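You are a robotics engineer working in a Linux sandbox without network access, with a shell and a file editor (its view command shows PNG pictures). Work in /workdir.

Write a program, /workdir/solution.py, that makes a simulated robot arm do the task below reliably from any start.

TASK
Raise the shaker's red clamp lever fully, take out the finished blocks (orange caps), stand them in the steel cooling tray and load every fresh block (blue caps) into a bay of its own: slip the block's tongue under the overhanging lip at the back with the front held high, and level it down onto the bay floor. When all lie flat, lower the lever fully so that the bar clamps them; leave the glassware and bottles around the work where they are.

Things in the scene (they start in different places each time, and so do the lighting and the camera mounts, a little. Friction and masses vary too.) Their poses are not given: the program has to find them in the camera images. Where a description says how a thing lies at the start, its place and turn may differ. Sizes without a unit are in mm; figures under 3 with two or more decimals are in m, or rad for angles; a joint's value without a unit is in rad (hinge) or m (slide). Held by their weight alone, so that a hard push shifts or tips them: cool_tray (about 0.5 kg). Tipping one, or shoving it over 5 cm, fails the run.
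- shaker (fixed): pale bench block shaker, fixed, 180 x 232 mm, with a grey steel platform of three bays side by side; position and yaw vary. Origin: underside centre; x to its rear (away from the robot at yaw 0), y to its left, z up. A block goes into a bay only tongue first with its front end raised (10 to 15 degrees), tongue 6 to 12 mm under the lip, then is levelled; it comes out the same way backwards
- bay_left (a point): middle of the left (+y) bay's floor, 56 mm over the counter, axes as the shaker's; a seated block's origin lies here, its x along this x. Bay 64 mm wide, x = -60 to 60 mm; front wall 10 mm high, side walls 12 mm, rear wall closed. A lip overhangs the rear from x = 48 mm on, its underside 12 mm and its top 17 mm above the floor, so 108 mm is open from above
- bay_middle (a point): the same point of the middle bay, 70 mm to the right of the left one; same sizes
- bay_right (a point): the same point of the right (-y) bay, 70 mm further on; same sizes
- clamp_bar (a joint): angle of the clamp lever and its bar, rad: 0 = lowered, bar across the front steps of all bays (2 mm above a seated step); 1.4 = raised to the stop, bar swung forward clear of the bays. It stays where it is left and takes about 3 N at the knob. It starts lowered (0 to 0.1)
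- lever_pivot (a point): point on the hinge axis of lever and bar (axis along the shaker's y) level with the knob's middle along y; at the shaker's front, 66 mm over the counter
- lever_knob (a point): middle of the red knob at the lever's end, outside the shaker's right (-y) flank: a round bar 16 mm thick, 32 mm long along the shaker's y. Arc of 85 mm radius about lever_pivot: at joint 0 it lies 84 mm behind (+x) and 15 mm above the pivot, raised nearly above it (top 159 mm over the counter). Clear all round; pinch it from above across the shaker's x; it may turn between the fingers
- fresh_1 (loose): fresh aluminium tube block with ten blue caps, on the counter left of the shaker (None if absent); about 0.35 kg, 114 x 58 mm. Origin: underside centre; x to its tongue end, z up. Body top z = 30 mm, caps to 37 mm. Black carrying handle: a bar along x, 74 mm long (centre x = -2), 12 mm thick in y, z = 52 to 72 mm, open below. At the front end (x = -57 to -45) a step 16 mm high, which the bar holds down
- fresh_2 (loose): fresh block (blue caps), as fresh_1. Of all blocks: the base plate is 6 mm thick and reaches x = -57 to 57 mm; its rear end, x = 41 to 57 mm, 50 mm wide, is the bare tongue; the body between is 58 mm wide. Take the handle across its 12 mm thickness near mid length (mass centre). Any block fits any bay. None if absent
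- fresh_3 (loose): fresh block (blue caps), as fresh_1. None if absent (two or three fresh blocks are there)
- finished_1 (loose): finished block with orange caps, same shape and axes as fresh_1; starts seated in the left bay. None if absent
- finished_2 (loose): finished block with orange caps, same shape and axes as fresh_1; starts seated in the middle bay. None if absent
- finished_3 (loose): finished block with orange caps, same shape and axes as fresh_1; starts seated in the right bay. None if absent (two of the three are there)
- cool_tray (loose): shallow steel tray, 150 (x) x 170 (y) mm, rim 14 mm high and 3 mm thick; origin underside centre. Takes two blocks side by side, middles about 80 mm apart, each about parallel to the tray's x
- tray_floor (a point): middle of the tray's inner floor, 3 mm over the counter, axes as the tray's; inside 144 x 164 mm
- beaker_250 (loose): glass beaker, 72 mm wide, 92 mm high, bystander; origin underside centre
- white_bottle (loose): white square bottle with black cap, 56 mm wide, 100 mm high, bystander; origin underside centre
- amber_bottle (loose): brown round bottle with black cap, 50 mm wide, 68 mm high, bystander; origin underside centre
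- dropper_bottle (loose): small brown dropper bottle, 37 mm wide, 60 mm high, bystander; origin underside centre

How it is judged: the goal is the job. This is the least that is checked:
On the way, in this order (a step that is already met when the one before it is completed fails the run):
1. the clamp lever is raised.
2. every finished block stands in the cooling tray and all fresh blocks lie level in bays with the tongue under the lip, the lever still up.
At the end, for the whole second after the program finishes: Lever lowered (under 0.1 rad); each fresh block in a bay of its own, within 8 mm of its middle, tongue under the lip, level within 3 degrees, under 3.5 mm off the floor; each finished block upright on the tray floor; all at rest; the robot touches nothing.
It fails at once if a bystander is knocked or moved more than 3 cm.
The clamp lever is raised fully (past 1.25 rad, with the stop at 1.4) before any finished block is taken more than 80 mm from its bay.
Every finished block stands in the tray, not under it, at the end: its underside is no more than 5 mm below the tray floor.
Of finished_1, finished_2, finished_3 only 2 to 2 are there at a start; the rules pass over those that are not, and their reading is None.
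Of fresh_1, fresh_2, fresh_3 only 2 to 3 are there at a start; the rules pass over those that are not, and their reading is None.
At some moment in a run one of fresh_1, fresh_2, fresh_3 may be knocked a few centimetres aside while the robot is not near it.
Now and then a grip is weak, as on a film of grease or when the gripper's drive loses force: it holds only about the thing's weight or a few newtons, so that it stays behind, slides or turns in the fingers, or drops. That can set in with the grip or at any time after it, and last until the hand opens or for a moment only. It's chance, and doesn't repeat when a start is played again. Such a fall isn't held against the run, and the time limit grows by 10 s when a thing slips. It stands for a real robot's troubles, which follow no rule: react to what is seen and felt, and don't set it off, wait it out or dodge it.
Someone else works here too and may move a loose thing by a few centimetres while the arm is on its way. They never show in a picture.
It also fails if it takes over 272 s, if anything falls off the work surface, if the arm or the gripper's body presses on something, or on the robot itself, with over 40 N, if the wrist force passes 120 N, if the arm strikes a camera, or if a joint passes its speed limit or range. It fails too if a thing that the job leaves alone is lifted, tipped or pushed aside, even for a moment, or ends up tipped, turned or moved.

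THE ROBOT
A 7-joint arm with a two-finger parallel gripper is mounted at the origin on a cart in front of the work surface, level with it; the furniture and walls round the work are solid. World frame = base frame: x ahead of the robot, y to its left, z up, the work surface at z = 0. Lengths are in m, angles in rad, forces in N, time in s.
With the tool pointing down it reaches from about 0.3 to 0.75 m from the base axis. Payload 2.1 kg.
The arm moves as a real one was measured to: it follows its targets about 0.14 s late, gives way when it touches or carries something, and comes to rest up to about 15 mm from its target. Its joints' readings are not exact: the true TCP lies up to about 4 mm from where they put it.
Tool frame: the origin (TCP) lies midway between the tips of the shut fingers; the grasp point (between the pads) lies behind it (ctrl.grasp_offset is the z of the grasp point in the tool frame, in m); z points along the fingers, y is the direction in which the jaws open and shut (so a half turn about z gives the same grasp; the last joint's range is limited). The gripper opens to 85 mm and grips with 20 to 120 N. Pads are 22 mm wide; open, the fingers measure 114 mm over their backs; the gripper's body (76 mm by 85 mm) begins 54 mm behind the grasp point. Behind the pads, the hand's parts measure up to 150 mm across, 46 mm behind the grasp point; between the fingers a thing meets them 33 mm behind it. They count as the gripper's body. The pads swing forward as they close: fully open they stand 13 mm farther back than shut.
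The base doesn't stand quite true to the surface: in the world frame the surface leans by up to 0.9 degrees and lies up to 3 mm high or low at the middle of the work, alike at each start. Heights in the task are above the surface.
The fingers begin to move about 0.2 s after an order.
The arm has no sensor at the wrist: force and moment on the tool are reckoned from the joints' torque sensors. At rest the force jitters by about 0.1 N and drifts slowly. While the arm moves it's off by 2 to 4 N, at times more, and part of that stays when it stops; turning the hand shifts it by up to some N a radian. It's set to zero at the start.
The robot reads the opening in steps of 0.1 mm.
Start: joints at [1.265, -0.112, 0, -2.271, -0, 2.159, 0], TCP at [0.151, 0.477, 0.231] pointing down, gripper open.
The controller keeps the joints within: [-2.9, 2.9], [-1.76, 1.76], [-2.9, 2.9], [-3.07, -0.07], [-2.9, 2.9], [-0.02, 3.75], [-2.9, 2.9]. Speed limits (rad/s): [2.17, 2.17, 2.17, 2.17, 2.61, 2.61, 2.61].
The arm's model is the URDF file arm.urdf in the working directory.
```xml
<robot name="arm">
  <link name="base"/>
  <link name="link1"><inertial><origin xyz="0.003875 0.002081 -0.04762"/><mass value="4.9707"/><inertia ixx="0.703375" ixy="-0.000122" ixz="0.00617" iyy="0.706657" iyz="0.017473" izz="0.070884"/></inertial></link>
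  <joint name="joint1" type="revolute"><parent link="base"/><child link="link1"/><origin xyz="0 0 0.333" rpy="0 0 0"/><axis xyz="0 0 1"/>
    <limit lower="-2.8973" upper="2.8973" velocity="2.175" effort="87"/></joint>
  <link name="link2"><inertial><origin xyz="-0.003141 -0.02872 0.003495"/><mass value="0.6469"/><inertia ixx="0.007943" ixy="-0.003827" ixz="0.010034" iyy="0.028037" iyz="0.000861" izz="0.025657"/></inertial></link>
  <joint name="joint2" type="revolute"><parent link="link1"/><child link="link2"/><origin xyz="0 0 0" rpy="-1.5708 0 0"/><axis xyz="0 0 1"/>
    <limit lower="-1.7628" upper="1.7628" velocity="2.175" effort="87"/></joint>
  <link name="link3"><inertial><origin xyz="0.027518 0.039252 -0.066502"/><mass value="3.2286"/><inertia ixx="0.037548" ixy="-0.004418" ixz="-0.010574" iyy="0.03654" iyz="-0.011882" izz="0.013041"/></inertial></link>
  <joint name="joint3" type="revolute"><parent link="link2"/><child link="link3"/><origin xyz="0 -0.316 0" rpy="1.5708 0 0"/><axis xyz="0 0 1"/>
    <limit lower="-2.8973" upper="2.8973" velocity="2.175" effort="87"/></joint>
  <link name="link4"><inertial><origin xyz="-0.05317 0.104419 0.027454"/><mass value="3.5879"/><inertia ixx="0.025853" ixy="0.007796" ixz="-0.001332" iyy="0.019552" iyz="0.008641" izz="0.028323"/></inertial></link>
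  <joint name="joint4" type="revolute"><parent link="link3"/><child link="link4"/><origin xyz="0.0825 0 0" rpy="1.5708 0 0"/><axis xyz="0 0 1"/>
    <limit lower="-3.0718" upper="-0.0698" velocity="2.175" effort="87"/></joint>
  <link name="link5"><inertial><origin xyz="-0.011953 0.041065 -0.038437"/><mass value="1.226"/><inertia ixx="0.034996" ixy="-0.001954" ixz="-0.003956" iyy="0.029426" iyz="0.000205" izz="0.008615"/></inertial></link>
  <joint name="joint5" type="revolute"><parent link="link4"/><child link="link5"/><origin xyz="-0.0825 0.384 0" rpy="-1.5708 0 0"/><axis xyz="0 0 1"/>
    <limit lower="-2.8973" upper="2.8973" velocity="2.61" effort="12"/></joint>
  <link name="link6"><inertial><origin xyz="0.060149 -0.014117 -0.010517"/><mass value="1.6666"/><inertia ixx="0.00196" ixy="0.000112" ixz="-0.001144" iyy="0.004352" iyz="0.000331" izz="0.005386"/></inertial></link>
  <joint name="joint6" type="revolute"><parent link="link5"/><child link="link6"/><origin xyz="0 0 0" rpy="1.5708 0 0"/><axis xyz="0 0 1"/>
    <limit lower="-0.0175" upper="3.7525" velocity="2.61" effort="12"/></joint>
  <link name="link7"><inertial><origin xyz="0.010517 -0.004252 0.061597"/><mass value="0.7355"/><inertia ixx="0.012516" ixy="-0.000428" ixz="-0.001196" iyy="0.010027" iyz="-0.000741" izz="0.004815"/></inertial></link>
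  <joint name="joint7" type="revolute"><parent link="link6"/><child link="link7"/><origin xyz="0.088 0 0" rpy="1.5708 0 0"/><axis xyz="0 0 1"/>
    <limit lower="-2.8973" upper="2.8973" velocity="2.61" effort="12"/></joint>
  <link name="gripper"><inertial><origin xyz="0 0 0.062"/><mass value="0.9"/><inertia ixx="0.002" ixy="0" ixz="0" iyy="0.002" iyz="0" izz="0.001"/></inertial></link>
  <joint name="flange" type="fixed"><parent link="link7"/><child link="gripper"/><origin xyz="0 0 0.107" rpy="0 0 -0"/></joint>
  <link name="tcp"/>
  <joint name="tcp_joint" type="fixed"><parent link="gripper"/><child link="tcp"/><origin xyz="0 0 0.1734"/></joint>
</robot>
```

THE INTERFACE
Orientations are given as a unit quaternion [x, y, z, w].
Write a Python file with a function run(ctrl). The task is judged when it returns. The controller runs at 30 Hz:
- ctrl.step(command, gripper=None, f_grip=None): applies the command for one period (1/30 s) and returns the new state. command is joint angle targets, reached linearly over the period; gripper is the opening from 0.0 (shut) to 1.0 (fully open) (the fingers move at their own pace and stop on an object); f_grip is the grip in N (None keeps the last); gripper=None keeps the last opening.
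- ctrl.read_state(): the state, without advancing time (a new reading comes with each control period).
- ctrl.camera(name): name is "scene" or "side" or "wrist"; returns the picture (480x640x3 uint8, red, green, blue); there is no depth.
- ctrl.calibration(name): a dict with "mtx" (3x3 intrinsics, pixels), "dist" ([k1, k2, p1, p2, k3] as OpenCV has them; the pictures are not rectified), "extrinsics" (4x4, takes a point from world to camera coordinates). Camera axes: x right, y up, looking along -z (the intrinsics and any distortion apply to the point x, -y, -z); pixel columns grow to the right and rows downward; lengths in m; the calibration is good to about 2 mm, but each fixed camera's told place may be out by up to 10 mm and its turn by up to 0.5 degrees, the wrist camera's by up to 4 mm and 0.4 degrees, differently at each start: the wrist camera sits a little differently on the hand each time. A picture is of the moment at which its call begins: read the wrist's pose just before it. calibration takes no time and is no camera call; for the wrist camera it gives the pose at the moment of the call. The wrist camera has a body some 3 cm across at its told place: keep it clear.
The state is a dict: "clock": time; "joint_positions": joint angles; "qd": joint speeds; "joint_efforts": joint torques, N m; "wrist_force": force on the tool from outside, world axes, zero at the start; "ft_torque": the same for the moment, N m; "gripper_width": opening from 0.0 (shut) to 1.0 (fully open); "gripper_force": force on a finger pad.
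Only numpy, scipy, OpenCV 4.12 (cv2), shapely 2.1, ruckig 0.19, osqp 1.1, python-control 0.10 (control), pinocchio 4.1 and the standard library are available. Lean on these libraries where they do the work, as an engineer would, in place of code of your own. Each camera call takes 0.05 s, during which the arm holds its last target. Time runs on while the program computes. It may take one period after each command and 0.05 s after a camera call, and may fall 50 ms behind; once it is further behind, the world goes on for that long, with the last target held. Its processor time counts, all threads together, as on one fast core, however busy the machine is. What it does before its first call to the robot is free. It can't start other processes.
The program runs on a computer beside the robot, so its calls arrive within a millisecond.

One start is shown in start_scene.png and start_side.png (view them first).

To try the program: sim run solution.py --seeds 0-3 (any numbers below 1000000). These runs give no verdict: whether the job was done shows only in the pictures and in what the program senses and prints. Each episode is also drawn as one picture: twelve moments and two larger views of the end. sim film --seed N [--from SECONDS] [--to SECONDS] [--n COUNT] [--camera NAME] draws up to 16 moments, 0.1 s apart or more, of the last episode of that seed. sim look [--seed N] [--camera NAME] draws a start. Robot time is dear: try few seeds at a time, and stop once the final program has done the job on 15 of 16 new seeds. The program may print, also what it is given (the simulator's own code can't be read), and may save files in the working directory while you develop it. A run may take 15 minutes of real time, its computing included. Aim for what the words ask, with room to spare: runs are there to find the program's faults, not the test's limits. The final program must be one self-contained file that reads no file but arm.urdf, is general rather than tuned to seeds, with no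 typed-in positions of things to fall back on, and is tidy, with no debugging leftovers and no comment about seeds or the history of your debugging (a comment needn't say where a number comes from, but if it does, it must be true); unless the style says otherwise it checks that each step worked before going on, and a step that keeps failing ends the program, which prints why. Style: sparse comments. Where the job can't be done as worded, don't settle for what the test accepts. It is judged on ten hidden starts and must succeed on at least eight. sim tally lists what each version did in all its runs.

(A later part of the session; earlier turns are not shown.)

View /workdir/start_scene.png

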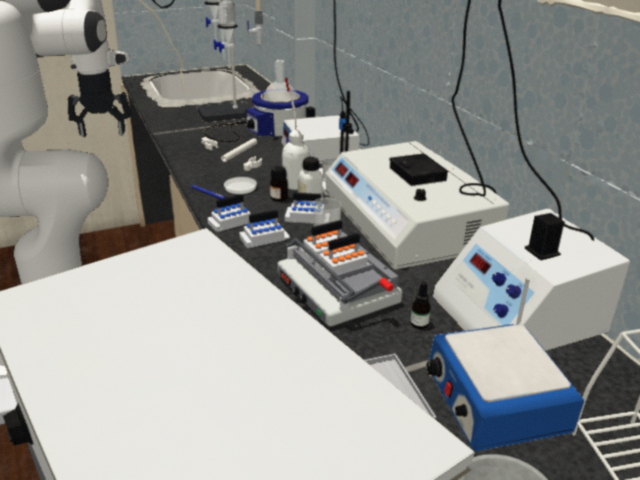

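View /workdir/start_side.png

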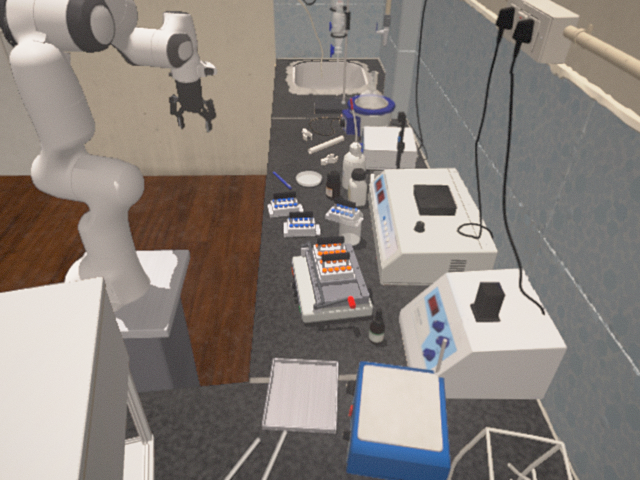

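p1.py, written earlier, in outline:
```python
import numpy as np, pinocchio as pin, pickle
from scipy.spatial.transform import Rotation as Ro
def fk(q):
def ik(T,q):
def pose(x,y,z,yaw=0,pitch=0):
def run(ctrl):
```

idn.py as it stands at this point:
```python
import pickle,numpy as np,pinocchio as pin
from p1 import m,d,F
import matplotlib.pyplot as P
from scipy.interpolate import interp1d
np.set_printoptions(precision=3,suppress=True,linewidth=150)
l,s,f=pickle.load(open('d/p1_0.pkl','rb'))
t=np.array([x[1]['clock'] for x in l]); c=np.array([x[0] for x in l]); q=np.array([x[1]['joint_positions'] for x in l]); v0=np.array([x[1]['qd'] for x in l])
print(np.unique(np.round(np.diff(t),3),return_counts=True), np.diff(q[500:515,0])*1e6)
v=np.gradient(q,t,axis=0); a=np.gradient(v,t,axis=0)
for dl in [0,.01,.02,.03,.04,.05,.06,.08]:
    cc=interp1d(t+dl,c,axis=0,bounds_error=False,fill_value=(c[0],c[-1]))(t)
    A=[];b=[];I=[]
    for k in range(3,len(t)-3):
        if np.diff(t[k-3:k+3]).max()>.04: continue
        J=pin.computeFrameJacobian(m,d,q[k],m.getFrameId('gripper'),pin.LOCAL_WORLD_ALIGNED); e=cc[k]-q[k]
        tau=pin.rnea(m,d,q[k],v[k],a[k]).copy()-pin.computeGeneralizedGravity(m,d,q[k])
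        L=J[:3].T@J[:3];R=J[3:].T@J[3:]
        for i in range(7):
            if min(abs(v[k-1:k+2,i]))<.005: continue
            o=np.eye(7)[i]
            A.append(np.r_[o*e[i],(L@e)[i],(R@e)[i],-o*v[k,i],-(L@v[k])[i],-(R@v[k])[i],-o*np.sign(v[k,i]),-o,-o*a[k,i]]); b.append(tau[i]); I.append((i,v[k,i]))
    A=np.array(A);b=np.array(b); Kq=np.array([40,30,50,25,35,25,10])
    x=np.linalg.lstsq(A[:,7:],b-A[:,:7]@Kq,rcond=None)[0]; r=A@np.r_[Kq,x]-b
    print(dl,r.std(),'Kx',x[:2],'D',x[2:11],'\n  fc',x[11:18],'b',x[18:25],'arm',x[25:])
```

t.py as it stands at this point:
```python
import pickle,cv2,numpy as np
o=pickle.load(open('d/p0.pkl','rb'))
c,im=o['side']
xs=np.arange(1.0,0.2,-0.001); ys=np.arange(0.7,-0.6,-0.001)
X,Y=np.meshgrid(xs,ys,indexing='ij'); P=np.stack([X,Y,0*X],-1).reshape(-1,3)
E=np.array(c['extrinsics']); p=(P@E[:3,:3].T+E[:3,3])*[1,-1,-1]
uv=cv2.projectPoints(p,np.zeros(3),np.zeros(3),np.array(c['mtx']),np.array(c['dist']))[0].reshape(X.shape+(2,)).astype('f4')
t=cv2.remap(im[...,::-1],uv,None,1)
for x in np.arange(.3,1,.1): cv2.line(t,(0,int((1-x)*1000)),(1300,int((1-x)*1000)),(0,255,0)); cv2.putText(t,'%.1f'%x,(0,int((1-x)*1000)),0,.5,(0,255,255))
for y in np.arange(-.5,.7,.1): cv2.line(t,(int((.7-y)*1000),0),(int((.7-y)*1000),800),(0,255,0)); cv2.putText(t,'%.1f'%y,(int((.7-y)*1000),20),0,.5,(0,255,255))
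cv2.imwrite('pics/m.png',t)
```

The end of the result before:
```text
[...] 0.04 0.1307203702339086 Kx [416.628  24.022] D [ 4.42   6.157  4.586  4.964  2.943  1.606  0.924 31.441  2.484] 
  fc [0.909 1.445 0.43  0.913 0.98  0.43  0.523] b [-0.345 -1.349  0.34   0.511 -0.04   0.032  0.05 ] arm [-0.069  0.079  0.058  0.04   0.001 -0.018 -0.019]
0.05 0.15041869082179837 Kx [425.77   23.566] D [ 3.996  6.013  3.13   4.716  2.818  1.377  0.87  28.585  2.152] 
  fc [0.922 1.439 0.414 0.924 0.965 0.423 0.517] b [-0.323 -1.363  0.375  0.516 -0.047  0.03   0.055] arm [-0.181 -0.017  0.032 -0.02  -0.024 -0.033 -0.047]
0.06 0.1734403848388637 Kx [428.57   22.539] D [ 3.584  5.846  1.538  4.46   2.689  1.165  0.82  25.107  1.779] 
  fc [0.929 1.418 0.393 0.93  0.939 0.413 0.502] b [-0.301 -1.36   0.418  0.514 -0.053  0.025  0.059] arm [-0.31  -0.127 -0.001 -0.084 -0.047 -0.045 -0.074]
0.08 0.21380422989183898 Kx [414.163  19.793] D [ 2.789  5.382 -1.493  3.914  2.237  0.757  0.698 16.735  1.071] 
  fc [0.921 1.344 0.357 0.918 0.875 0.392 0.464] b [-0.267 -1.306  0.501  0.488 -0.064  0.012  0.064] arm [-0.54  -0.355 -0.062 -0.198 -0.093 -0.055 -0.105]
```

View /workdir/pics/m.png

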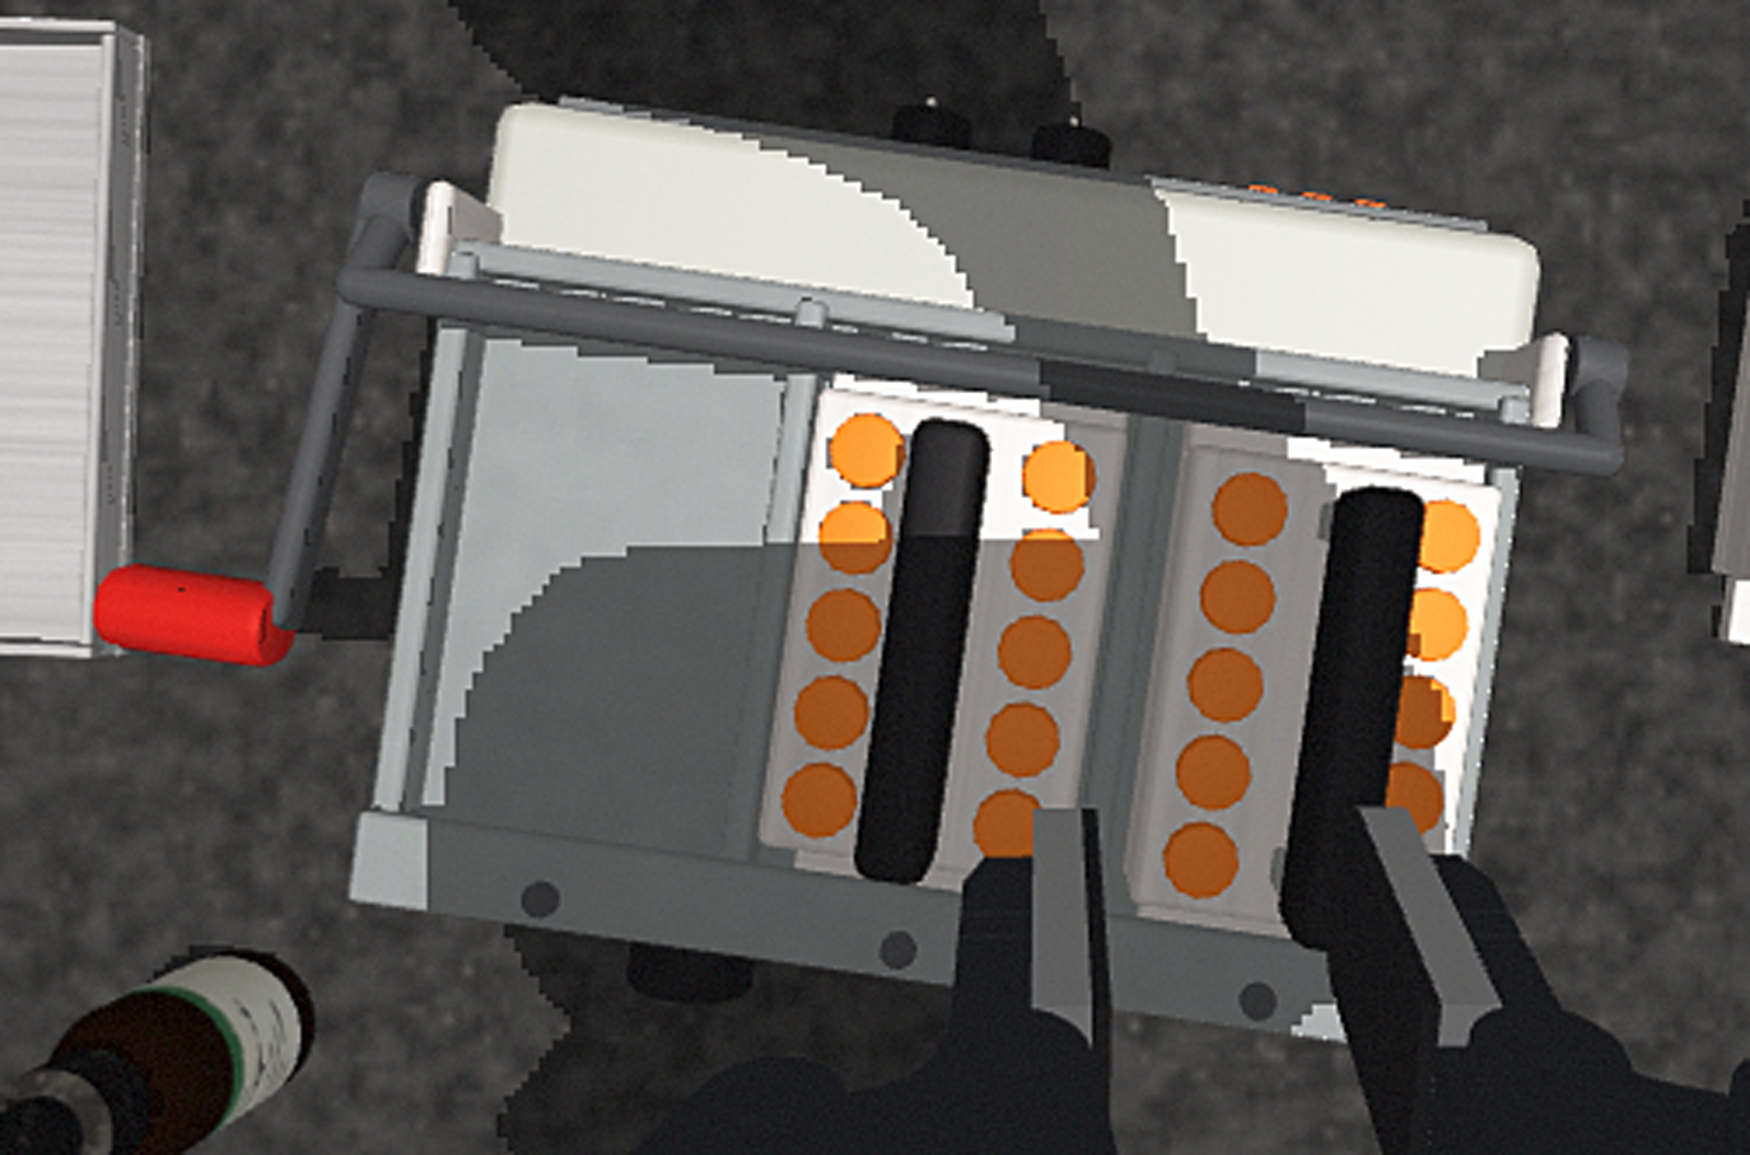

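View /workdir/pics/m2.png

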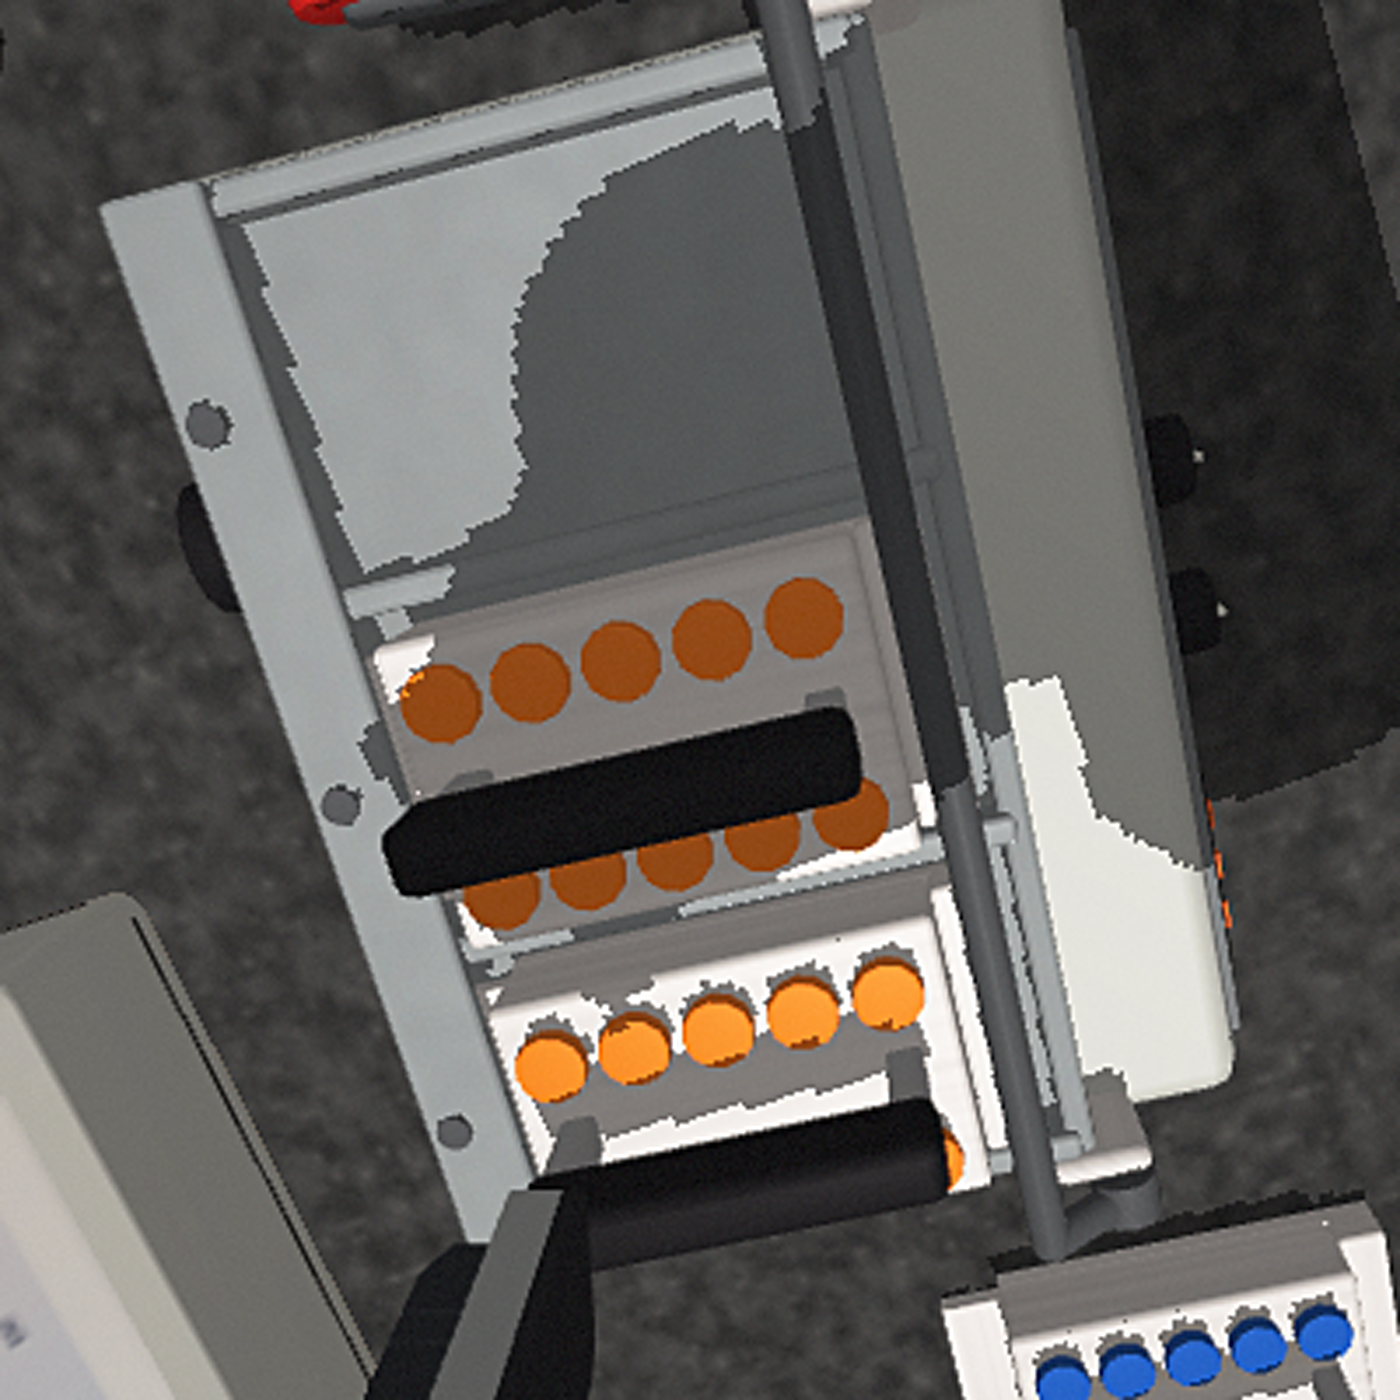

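```bash
cd /workdir; cat > geo.py <<'E'
import pickle,numpy as np,cv2,pinocchio as pin
from scipy.optimize import least_squares
np.set_printoptions(precision=4,suppress=True,linewidth=150)
l,S,f=pickle.load(open('d/p1_0.pkl','rb'))
inv=np.linalg.inv
Xs=[inv(s[1])@inv(s[2]['extrinsics'])@np.diag([1,-1,-1,1]) for s in S]
print(np.array([x[:3,3] for x in Xs]).std(0)*1e3); X0=Xs[0]; K=np.array(S[0][2]['mtx']);D=np.array(S[0][2]['dist'])
def se3(p):
    T=np.eye(4);T[:3,:3]=pin.exp3(np.array(p[3:6],float));T[:3,3]=p[:3];return T
def edges(im,col):
    r,g,b=[im[...,i].astype('f4') for i in range(3)]
    c=(b-r)/(b+10) if col=='b' else np.where((g>.35*r)&(g>1.8*b),(r-b)/(r+10),0)*(r>90)
    if col=='o': c=(r-b)/(r+10)*cv2.dilate((c>.6).astype('u1'),np.ones((3,3),'u1'))
    c=cv2.resize(c,None,fx=3,fy=3); m=(c>(.38 if col=='b' else .42)).astype('u1')
    p=np.vstack([k[::3,0] for k in cv2.findContours(m,cv2.RETR_LIST,cv2.CHAIN_APPROX_NONE)[0] if len(k)>50])
    dark=cv2.dilate((im.max(2)<55).astype('u1'),np.ones((5,5),'u1'))
    p=p[dark[p[:,1]//3,p[:,0]//3]==0]; p=(p-1)/3
    u=cv2.undistortPoints(p.reshape(-1,1,2),K,D).reshape(-1,2); return np.c_[u,np.ones(len(u))]
def res(C,B,u,g):
    T=inv(B)@C; d=u@T[:3,:3].T; o=T[:3,3]
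    a=o[:2]+d[:,:2]*((.037-o[2])/d[:,2:]); b=o[:2]+d[:,:2]*((g[3]-o[2])/d[:,2:]); m=(a+b)/2
    c=np.c_[np.clip(np.round((m[:,0]+.002)/g[0]),-2,2)*g[0]-.002,np.sign(m[:,1])*g[1]]
    t=np.clip(((c-a)*(b-a)).sum(1)/((b-a)**2).sum(1),0,1)
    return (np.linalg.norm(a+t[:,None]*(b-a)-c,axis=1)-g[2])*1e3
def hit(i,uv,z,X=X0,B=np.eye(4)):
    C=inv(B)@S[i][1]@X; d=C[:3,:3]@np.r_[cv2.undistortPoints(np.array([[uv]],float),K,D).ravel(),1]; return C[:3,3]+d*(z-C[2,3])/d[2]
def z7(u,v): return ((u+.5)/3.5-.5+20,(v+.5)/3.5-.5+90)
def z5(u,v): return ((u+.5)/3.5-.5+80,(v+.5)/3.5-.5)
a,b,c,e=[hit(7,z7(*p),.093) for p in [(866,450),(819,800),(1034,652),(1225,684)]]
yaw=np.arctan2(*(b-a)[[1,0]]); print(np.linalg.norm(b-a)/4,np.linalg.norm((a+b)/2-c),yaw)
c0=((a+b)/2+c)/2+[.002,0,-.037]; B=[np.r_[c0,0,0,yaw],np.r_[c0+e-(a+b)/2,0,0,yaw]]
g=np.array([.016,.0175,.0066,.033]); V=[3,4,5,6,7,8]; U={i:edges(S[i][3],'o') for i in V}
def fun(x):
    X=X0@se3(x[:6]); o=[]
    for i in V:
        r=np.array([res(S[i][1]@X,se3(x[6+6*k:12+6*k]),U[i],x[18:]) for k in (0,1)]); o.append(r.min(0))
    fun.o=o; return np.concatenate(o+[x[:3]/.01,x[3:6]/.02])
x=np.r_[np.zeros(6),B[0],B[1],g]
for fs in (2,.7,.3):
    x=least_squares(fun,x,loss='cauchy',f_scale=fs,x_scale=.001).x
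print(x[:6],x[6:12],x[12:18],x[18:]*1e3,sep='\n'); print([np.median(abs(o)) for o in fun.o])
X=X0@se3(x[:6]); Bm=se3(x[6:12]); print(inv(Bm)@se3(x[12:18]))
for i in V:
    r=least_squares(lambda p:np.min([res(se3(np.r_[p,0,0,0])@S[i][1]@X,se3(x[6+6*k:12+6*k]),U[i],x[18:]) for k in (0,1)],0),np.zeros(3),loss='cauchy',f_scale=.3,x_scale=.001); print(i,r.x*1e3,np.median(abs(r.fun)))
for p in [(540,899),(898,949),(1258,1001),(360,813),(350,900)]: print(hit(7,z7(*p),.017,X,Bm)*1e3)
for p in [(208,424),(341,804),(454,1132),(200,183),(102,205)]: print(hit(5,z5(*p),.017,X,Bm)*1e3)
def tri(obs):
    A=0;b=0
    for i,uv in obs:
        o=(inv(Bm)@S[i][1]@X)[:3,3]; d=hit(i,uv,0,X,Bm)-o; d/=np.linalg.norm(d); P=np.eye(3)-np.outer(d,d); A=A+P;b=b+P@o
    return np.linalg.solve(A,b)*1e3
obs=[]
for i in (3,4,7,8,9):
    im=S[i][3].astype(int); m=((im[...,0]>80)&(im[...,1]<.3*im[...,0])).astype('u1'); n,_,st,ce=cv2.connectedComponentsWithStats(m); obs.append((i,ce[1+st[1:,4].argmax()]))
print('knob',tri(obs))
out=[]
for i,z in ((7,.012),(4,.012),(5,.012),(6,.012)):
    xs=np.arange(-.12,.08,.0003); ys=np.arange(-.16,.14,.0003); P=np.stack(np.broadcast_arrays(xs[:,None],ys[None],z,1),-1)@(inv(S[i][1]@X)@Bm).T
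    uv=(P[...,:3]/P[...,2:3])@K.T; t=cv2.remap(S[i][3][...,::-1],uv[...,:2].astype('f4'),None,cv2.INTER_CUBIC)
    for xx in (-.08,-.07,-.06,.048): t[int((xx+.12)/.0003),::3]=(0,255,0)
    for yy in (-.102,-.038,-.032,.032,.038,.102): t[::3,int((yy+.16)/.0003)]=(0,255,0)
    out.append(t)
cv2.imwrite('pics/m.png',np.vstack([np.hstack(out[:2]),np.hstack(out[2:])]))
E
python3 geo.py
```

View /workdir/pics/m.png

```text
[0.0017 0.0022 0.002 ]
0.015973333665555242 0.03498888068999595 -0.13184365198901415
[-0.0014 -0.0041  0.0017 -0.0001  0.001  -0.0003]
[ 0.5618 -0.037   0.0546  0.0135  0.0039 -0.1373]
[ 0.5724  0.032   0.0555  0.0133  0.0046 -0.1367]
[16.0062 17.4526  6.4766 33.1117]
[np.float64(0.16384679478241093), np.float64(0.09748995187216797), np.float64(0.10119353055402375), np.float64(0.10799103957812332), np.float64(0.15106011508569678), np.float64(0.0971823981942197)]
[[ 1.     -0.0006  0.0007  0.001 ]
 [ 0.0006  1.      0.0003  0.0699]
 [-0.0007 -0.0003  1.     -0.    ]
 [ 0.      0.      0.      1.    ]]
3 [-0.148  -0.0811  0.3576] 0.16289468431861373
4 [-0.0779  0.067   0.0722] 0.0894065476327614
5 [-0.004   0.1186 -0.2524] 0.09555814946609742
6 [-0.1087  0.175   0.3832] 0.09840745536475329
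7 [ 0.0465 -0.1621 -0.8677] 0.08804796560274268
8 [-0.0006 -0.0336  0.1012] 0.09472241066616968
[ 60.4802 -71.3412  17.    ]
[60.2047 -0.7997 17.    ]
[60.247  69.7644 17.    ]
[  48.8367 -108.589    17.    ]
[  65.9521 -108.198    17.    ]
[ 59.9122 -71.2666  17.    ]
[60.1253 -0.991  17.    ]
[60.6809 69.7112 17.    ]
[  47.4532 -107.5813   17.    ]
[  64.5591 -108.1823   17.    ]
knob [  12.765  -139.3463   29.9403]
```

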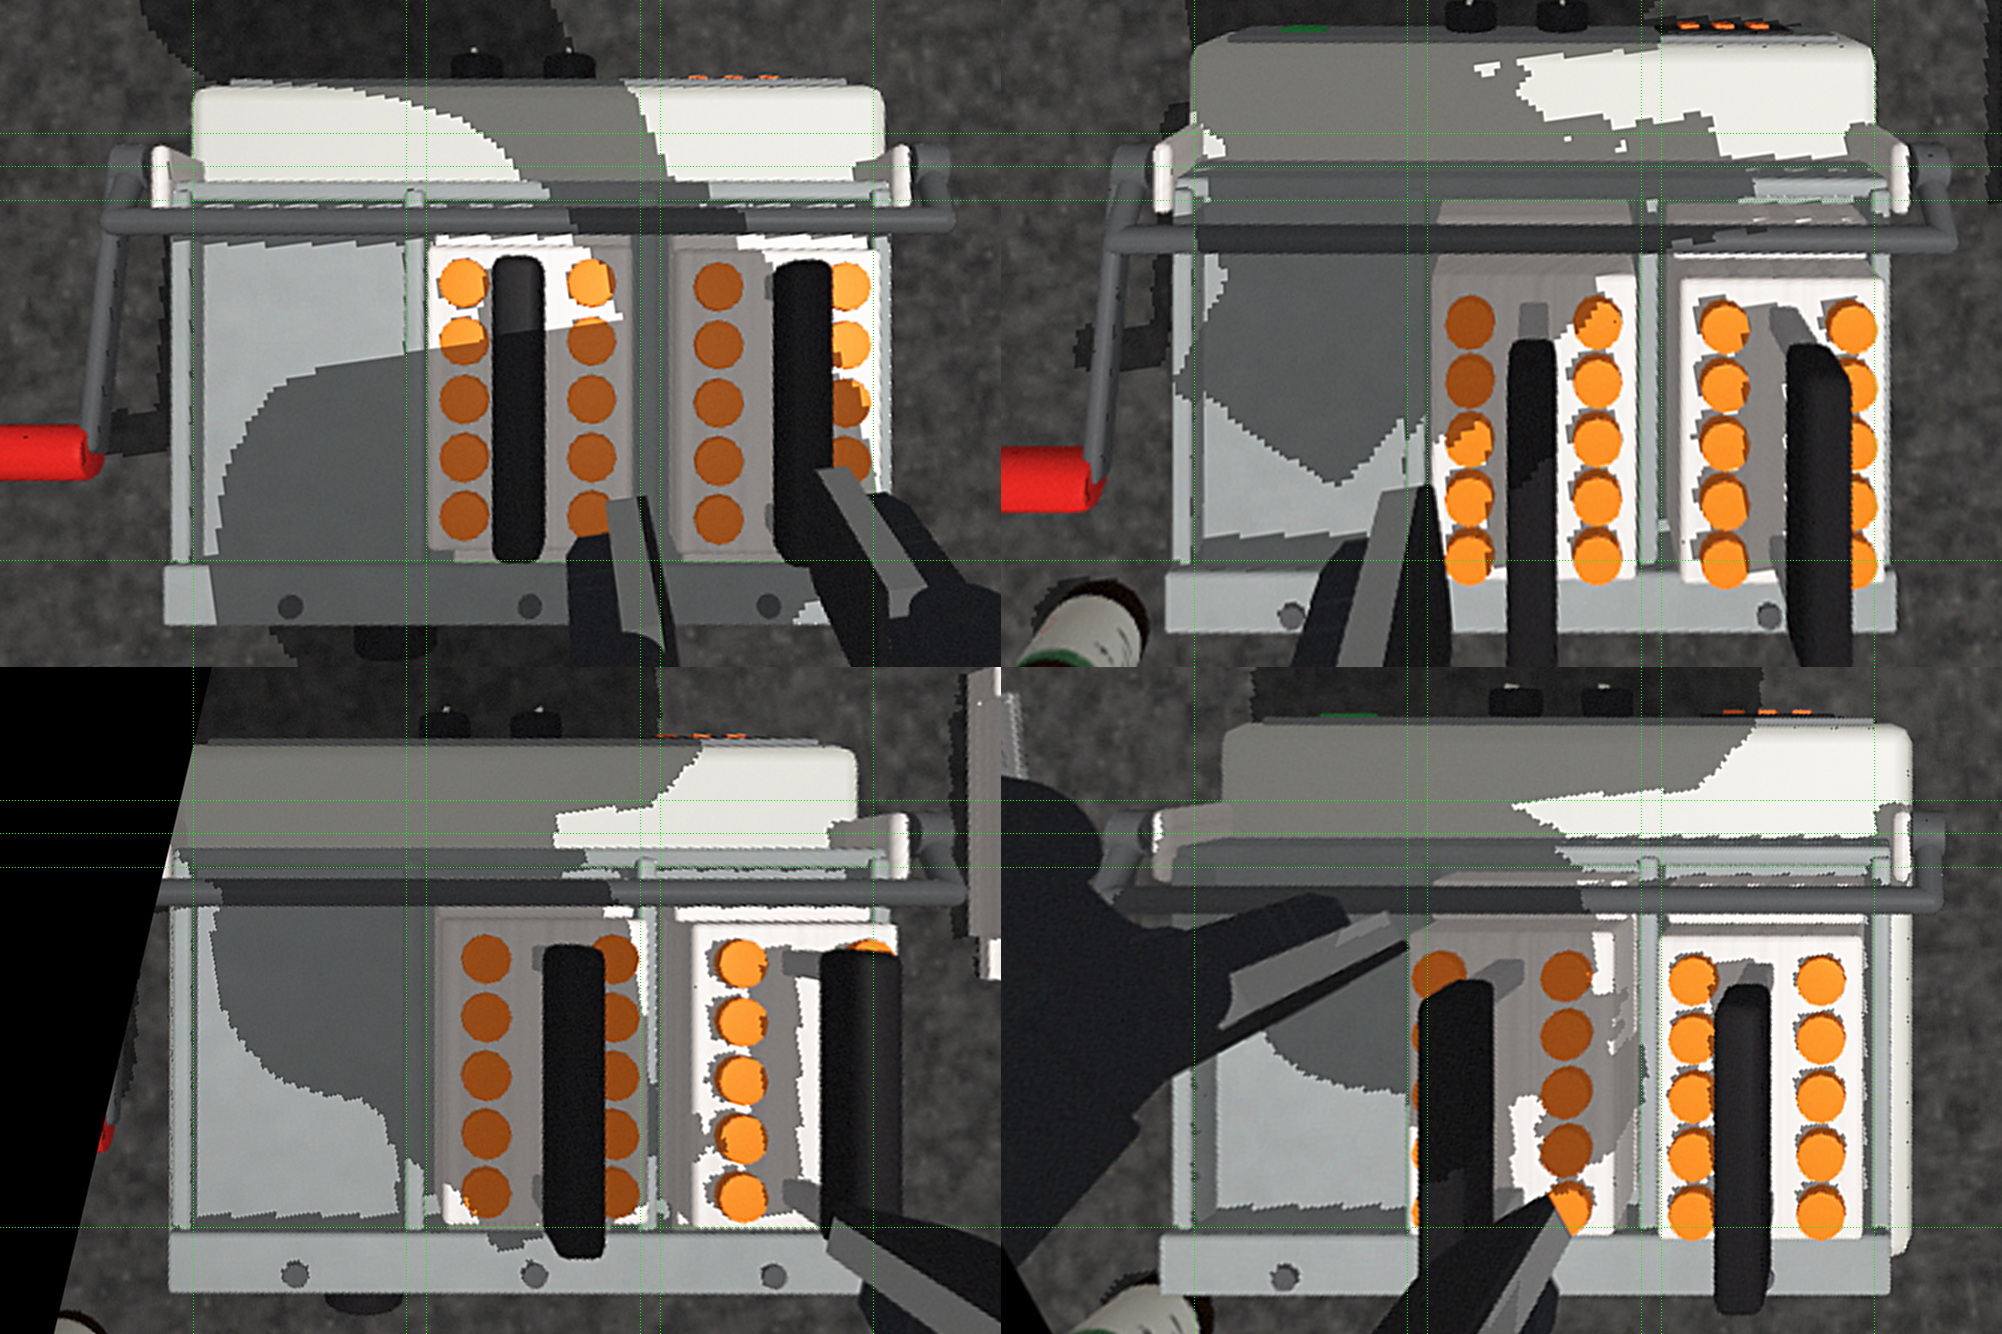

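```bash
cd /workdir; cat > off.py <<'E'
import numpy as np,pinocchio as pin,sys
from p1 import m,d,F,fk,ik,pose
G=m.getFrameId('gripper')
Kq=np.array([40,30,50,25,35,25,10.]);Kx=np.array([390]*3+[22]*3);Dq=np.array([5,6.3,6.5,5.3,3,2,1]);Dx=np.array([35]*3+[2.8]*3)
fc=np.array([.87,1.42,.45,.88,.97,.43,.51]);b=np.array([-.39,-1.27,.28,.48,0,0,0])
def KD(q):
    J=pin.computeFrameJacobian(m,d,q,G,pin.LOCAL_WORLD_ALIGNED); return np.diag(Kq)+J.T*Kx@J,np.diag(Dq)+J.T*Dx@J
class Sim:
    def __init__(s,q,fs,seed):
        r=np.random.default_rng(seed); s.q=q.copy();s.v=np.zeros(7);s.c=q.copy();s.buf=[q.copy()]*6;s.f=fc*fs*r.uniform(.85,1.15,7);s.b=b+r.normal(0,.15,7)*fc
    def step(s,c):
        h=1/300
        for i in range(10):
            s.buf.append(s.c+(c-s.c)*(i+1)/10); t=s.buf.pop(0); K,D=KD(s.q)
            M=pin.crba(m,d,s.q); M=np.triu(M)+np.triu(M,1).T+np.eye(7)*.1
            tau=K@(t-s.q)-s.b-(pin.nonLinearEffects(m,d,s.q,s.v).copy()-pin.computeGeneralizedGravity(m,d,s.q))
            A=M+h*D; r=M@s.v+h*tau; v=s.v.copy()
            for _ in range(6):
                for j in range(7):
                    x=r[j]-A[j]@v+A[j,j]*v[j]; v[j]=np.sign(x)*max(abs(x)-h*s.f[j],0)/A[j,j]
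            s.v=v;s.q=s.q+h*v
        s.c=c.copy()
def test(a):
    g,kd,ki,ff,e0,fs=a
    q=ik(pose(.5,0,.2),np.array([0,0,0,-2.2,0,2.2,0.])); S=Sim(q,fs,1); I=np.zeros(7); E=[];fin=[]
    for P,T in [((.5,.25,.2,.3),1.5),((.5,.25,.05,.3),1.5),((.5,.25,.18,.3),1),((.55,0,.18,-.1,.2),1.6),((.55,0,.12,-.1,.2),1.5),((.563,-.001,.12,-.1,.2),.8),((.55,0,.11,-.1,0),1.2)]:
        A=fk(q);B=pose(*P);w=pin.log3(A[:3,:3].T@B[:3,:3]);n=int(T*30);Q=[q,q]
        for i in range(1,n+1):
            u=i/n; u=u**3*(10-15*u+6*u*u); X=np.eye(4); X[:3,:3]=A[:3,:3]@pin.exp3(w*u); X[:3,3]=A[:3,3]*(1-u)+B[:3,3]*u; q=ik(X,q);Q.append(q)
        Q=np.array(Q+[q]*14);V=np.gradient(Q,axis=0)*30;Ac=np.gradient(V,axis=0)*30;er=[]
        for k in range(len(Q)-2):
            e=Q[k]-S.q; K,D=KD(S.q); v=(V[k+1]+V[k+2])/2; qq=(Q[k+1]+Q[k+2])/2;ac=(Ac[k+1]+Ac[k+2])/2
            I=np.clip(I+ki/30*(K@e),-fc,fc)
            tau=D@v+pin.rnea(m,d,qq,v,ac).copy()-pin.computeGeneralizedGravity(m,d,qq)+.1*ac+b+I+ff*fc*np.clip(v/.01+e/e0,-1,1)+kd*D@(V[k]-S.v)
            S.step(qq+g*e+np.linalg.solve(K,tau))
            X,Y=fk(S.q),fk(Q[k+1]); er.append([np.linalg.norm((X-Y)[:3,3])*1e3,np.linalg.norm(pin.log3(X[:3,:3].T@Y[:3,:3]))*1e3])
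        E.append(np.max(er,0)[0]);fin.append(np.max(er[-4:],0))
    return f"{a} max {np.round(E,1)} fin {np.round(np.array(fin)[:,0],1)} rot {np.max(fin,0)[1]:.1f}"
if __name__=='__main__':
    from multiprocessing import Pool
    L=[(g,kd,ki,ff,e0,fs) for g,kd,ki in [(0,0,2),(.5,0,3),(1,.3,3),(1,.3,6),(2,.6,6)] for ff,e0 in [(.85,.002),(.85,.005)] for fs in (.75,1,1.3)]
    print('\n'.join(Pool(4).map(test,L)))
E
OMP_NUM_THREADS=1 python3 off.py; python3 -c "
import pickle,numpy as np
l,s,f=pickle.load(open('d/p1_0.pkl','rb'))
q=np.array([x[1]['joint_positions'] for x in l]); v=np.array([x[1]['qd'] for x in l]); print(np.c_[np.gradient(q[:,0])*30,v[:,0]][5:50:4]); print(v[500:515].std(0))
w=[round(x[1]['gripper_width'],2) for x in l]; print(w[-100:-60])"
```

```text
(0, 0, 2, 0.85, 0.002, 0.75) max [0.3 0.4 0.6 1.4 0.5 0.7 0.8] fin [0.2 0.2 0.4 0.2 0.4 0.7 0.1] rot 1.1
(0, 0, 2, 0.85, 0.002, 1) max [1.6 1.5 3.5 2.8 1.7 1.7 3.9] fin [0.2 0.2 0.4 0.3 0.4 0.7 0.5] rot 2.1
(0, 0, 2, 0.85, 0.002, 1.3) max [3.3 3.3 7.7 5.8 3.3 3.8 7.6] fin [0.2 0.3 0.5 1.  0.5 0.8 0.6] rot 5.2
(0, 0, 2, 0.85, 0.005, 0.75) max [0.3 0.5 0.6 1.5 0.6 0.8 0.8] fin [0.2 0.2 0.4 0.3 0.3 0.8 0.2] rot 2.2
(0, 0, 2, 0.85, 0.005, 1) max [1.6 1.5 3.5 2.8 1.7 1.8 4.3] fin [0.3 0.2 0.4 0.4 0.4 0.9 0.9] rot 2.8
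(0, 0, 2, 0.85, 0.005, 1.3) max [3.3 3.3 7.8 5.5 3.4 4.1 8.5] fin [0.3 0.4 0.7 0.9 0.6 0.9 1.1] rot 5.2
(0.5, 0, 3, 0.85, 0.002, 0.75) max [0.3 0.4 0.4 1.3 0.5 0.8 0.5] fin [0.1 0.1 0.3 0.1 0.3 0.4 0.4] rot 1.0
(0.5, 0, 3, 0.85, 0.002, 1) max [1.2 1.1 2.7 2.3 1.  1.4 2.8] fin [0.1 0.1 0.3 0.4 0.4 0.7 0.4] rot 1.7
(0.5, 0, 3, 0.85, 0.002, 1.3) max [2.6 2.6 5.7 4.6 2.3 2.9 5.9] fin [0.3 0.2 0.6 0.7 0.4 0.7 0.6] rot 2.4
(0.5, 0, 3, 0.85, 0.005, 0.75) max [0.3 0.4 0.4 1.3 0.6 0.7 0.5] fin [0.2 0.1 0.3 0.1 0.3 0.4 0.3] rot 1.5
(0.5, 0, 3, 0.85, 0.005, 1) max [1.2 1.1 2.6 2.2 1.  1.5 3. ] fin [0.1 0.2 0.3 0.5 0.3 0.9 0.6] rot 2.4
(0.5, 0, 3, 0.85, 0.005, 1.3) max [2.6 2.5 5.6 4.3 2.3 3.1 6.1] fin [0.3 0.3 1.  1.  0.4 0.8 1. ] rot 4.3
(1, 0.3, 3, 0.85, 0.002, 0.75) max [0.3 0.4 0.3 0.9 0.5 0.7 0.5] fin [0.1 0.1 0.2 0.1 0.3 0.4 0.3] rot 1.0
(1, 0.3, 3, 0.85, 0.002, 1) max [1.  1.  2.1 1.8 0.9 1.1 2.2] fin [0.  0.2 0.2 0.3 0.4 0.7 0.6] rot 1.9
(1, 0.3, 3, 0.85, 0.002, 1.3) max [2.  2.1 4.7 3.8 2.  2.3 4.6] fin [0.2 0.3 0.7 0.7 0.4 0.7 0.8] rot 2.5
(1, 0.3, 3, 0.85, 0.005, 0.75) max [0.3 0.4 0.3 0.9 0.5 0.7 0.5] fin [0.1 0.1 0.2 0.1 0.3 0.4 0.4] rot 1.7
(1, 0.3, 3, 0.85, 0.005, 1) max [1.  0.9 2.1 1.8 0.9 1.2 2.3] fin [0.  0.2 0.3 0.4 0.4 0.8 0.7] rot 2.4
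(1, 0.3, 3, 0.85, 0.005, 1.3) max [2.  2.1 4.7 3.7 2.1 2.5 4.7] fin [0.2 0.5 0.9 1.1 0.4 0.8 1.2] rot 4.1
(1, 0.3, 6, 0.85, 0.002, 0.75) max [0.3 0.3 0.4 1.1 0.5 0.6 0.5] fin [0.1 0.1 0.2 0.2 0.3 0.2 0.2] rot 0.9
(1, 0.3, 6, 0.85, 0.002, 1) max [0.9 0.9 2.1 2.  0.9 1.4 2.1] fin [0.1 0.2 0.1 0.3 0.3 0.3 0.2] rot 1.2
(1, 0.3, 6, 0.85, 0.002, 1.3) max [1.9 2.  4.7 4.  2.  2.6 4.3] fin [0.1 0.2 0.3 0.5 0.3 0.4 0.4] rot 1.4
(1, 0.3, 6, 0.85, 0.005, 0.75) max [0.3 0.3 0.4 1.2 0.5 0.6 0.5] fin [0.1 0.1 0.2 0.2 0.3 0.1 0.2] rot 1.0
(1, 0.3, 6, 0.85, 0.005, 1) max [0.9 0.9 2.1 2.  0.9 1.5 2.3] fin [0.1 0.1 0.1 0.3 0.3 0.3 0.3] rot 1.3
(1, 0.3, 6, 0.85, 0.005, 1.3) max [1.9 2.  4.6 3.9 2.  2.5 4.2] fin [0.1 0.2 0.4 0.7 0.3 0.7 0.4] rot 2.3
(2, 0.6, 6, 0.85, 0.002, 0.75) max [0.2 0.3 0.3 0.9 0.5 0.5 0.3] fin [0.1 0.1 0.1 0.2 0.3 0.2 0.2] rot 0.8
(2, 0.6, 6, 0.85, 0.002, 1) max [0.7 0.7 1.6 1.3 0.6 1.1 1.5] fin [0.1 0.1 0.1 0.3 0.3 0.3 0.3] rot 1.2
(2, 0.6, 6, 0.85, 0.002, 1.3) max [1.4 1.5 3.3 2.5 1.3 1.9 3.3] fin [0.1 0.2 0.1 0.4 0.3 0.5 0.4] rot 2.1
(2, 0.6, 6, 0.85, 0.005, 0.75) max [0.3 0.3 0.3 0.9 0.5 0.4 0.4] fin [0.1 0.1 0.1 0.2 0.3 0.2 0.2] rot 1.0
(2, 0.6, 6, 0.85, 0.005, 1) max [0.7 0.7 1.6 1.3 0.6 1.1 1.6] fin [0.1 0.1 0.1 0.3 0.3 0.3 0.4] rot 1.6
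(2, 0.6, 6, 0.85, 0.005, 1.3) max [1.4 1.5 3.3 2.5 1.3 1.9 3.3] fin [0.1 0.2 0.1 0.5 0.3 0.6 0.4] rot 2.6
[[-1.07486453e-04 -1.75514751e-03]
 [-7.01304299e-02 -6.91286759e-02]
 [-2.56616602e-01 -2.58127684e-01]
 [-4.55708520e-01 -4.56825013e-01]
 [-6.26263493e-01 -6.27134142e-01]
 [-7.37296154e-01 -7.36527152e-01]
 [-7.66308208e-01 -7.68424995e-01]
 [-7.07459712e-01 -7.08062570e-01]
 [-5.75364382e-01 -5.75456774e-01]
 [-4.09517118e-01 -4.09307199e-01]
 [-2.43381772e-01 -2.44245816e-01]
 [-9.88970935e-02 -9.72256474e-02]]
[0.00140841 0.00537717 0.00115254 0.00111632 0.0012214  0.00155048
 0.00158981]
[0.0, 0.0, 0.0, 0.0, 0.0, 0.0, 0.0, 0.0, 0.0, 0.0, 0.0, 0.04, 0.1, 0.16, 0.21, 0.27, 0.33, 0.39, 0.45, 0.51, 0.56, 0.62, 0.68, 0.74, 0.79, 0.85, 0.9, 0.95, 0.99, 1.0, 1.0, 1.0, 1.0, 1.0, 1.0, 1.0, 1.0, 1.0, 1.0, 1.0]
```

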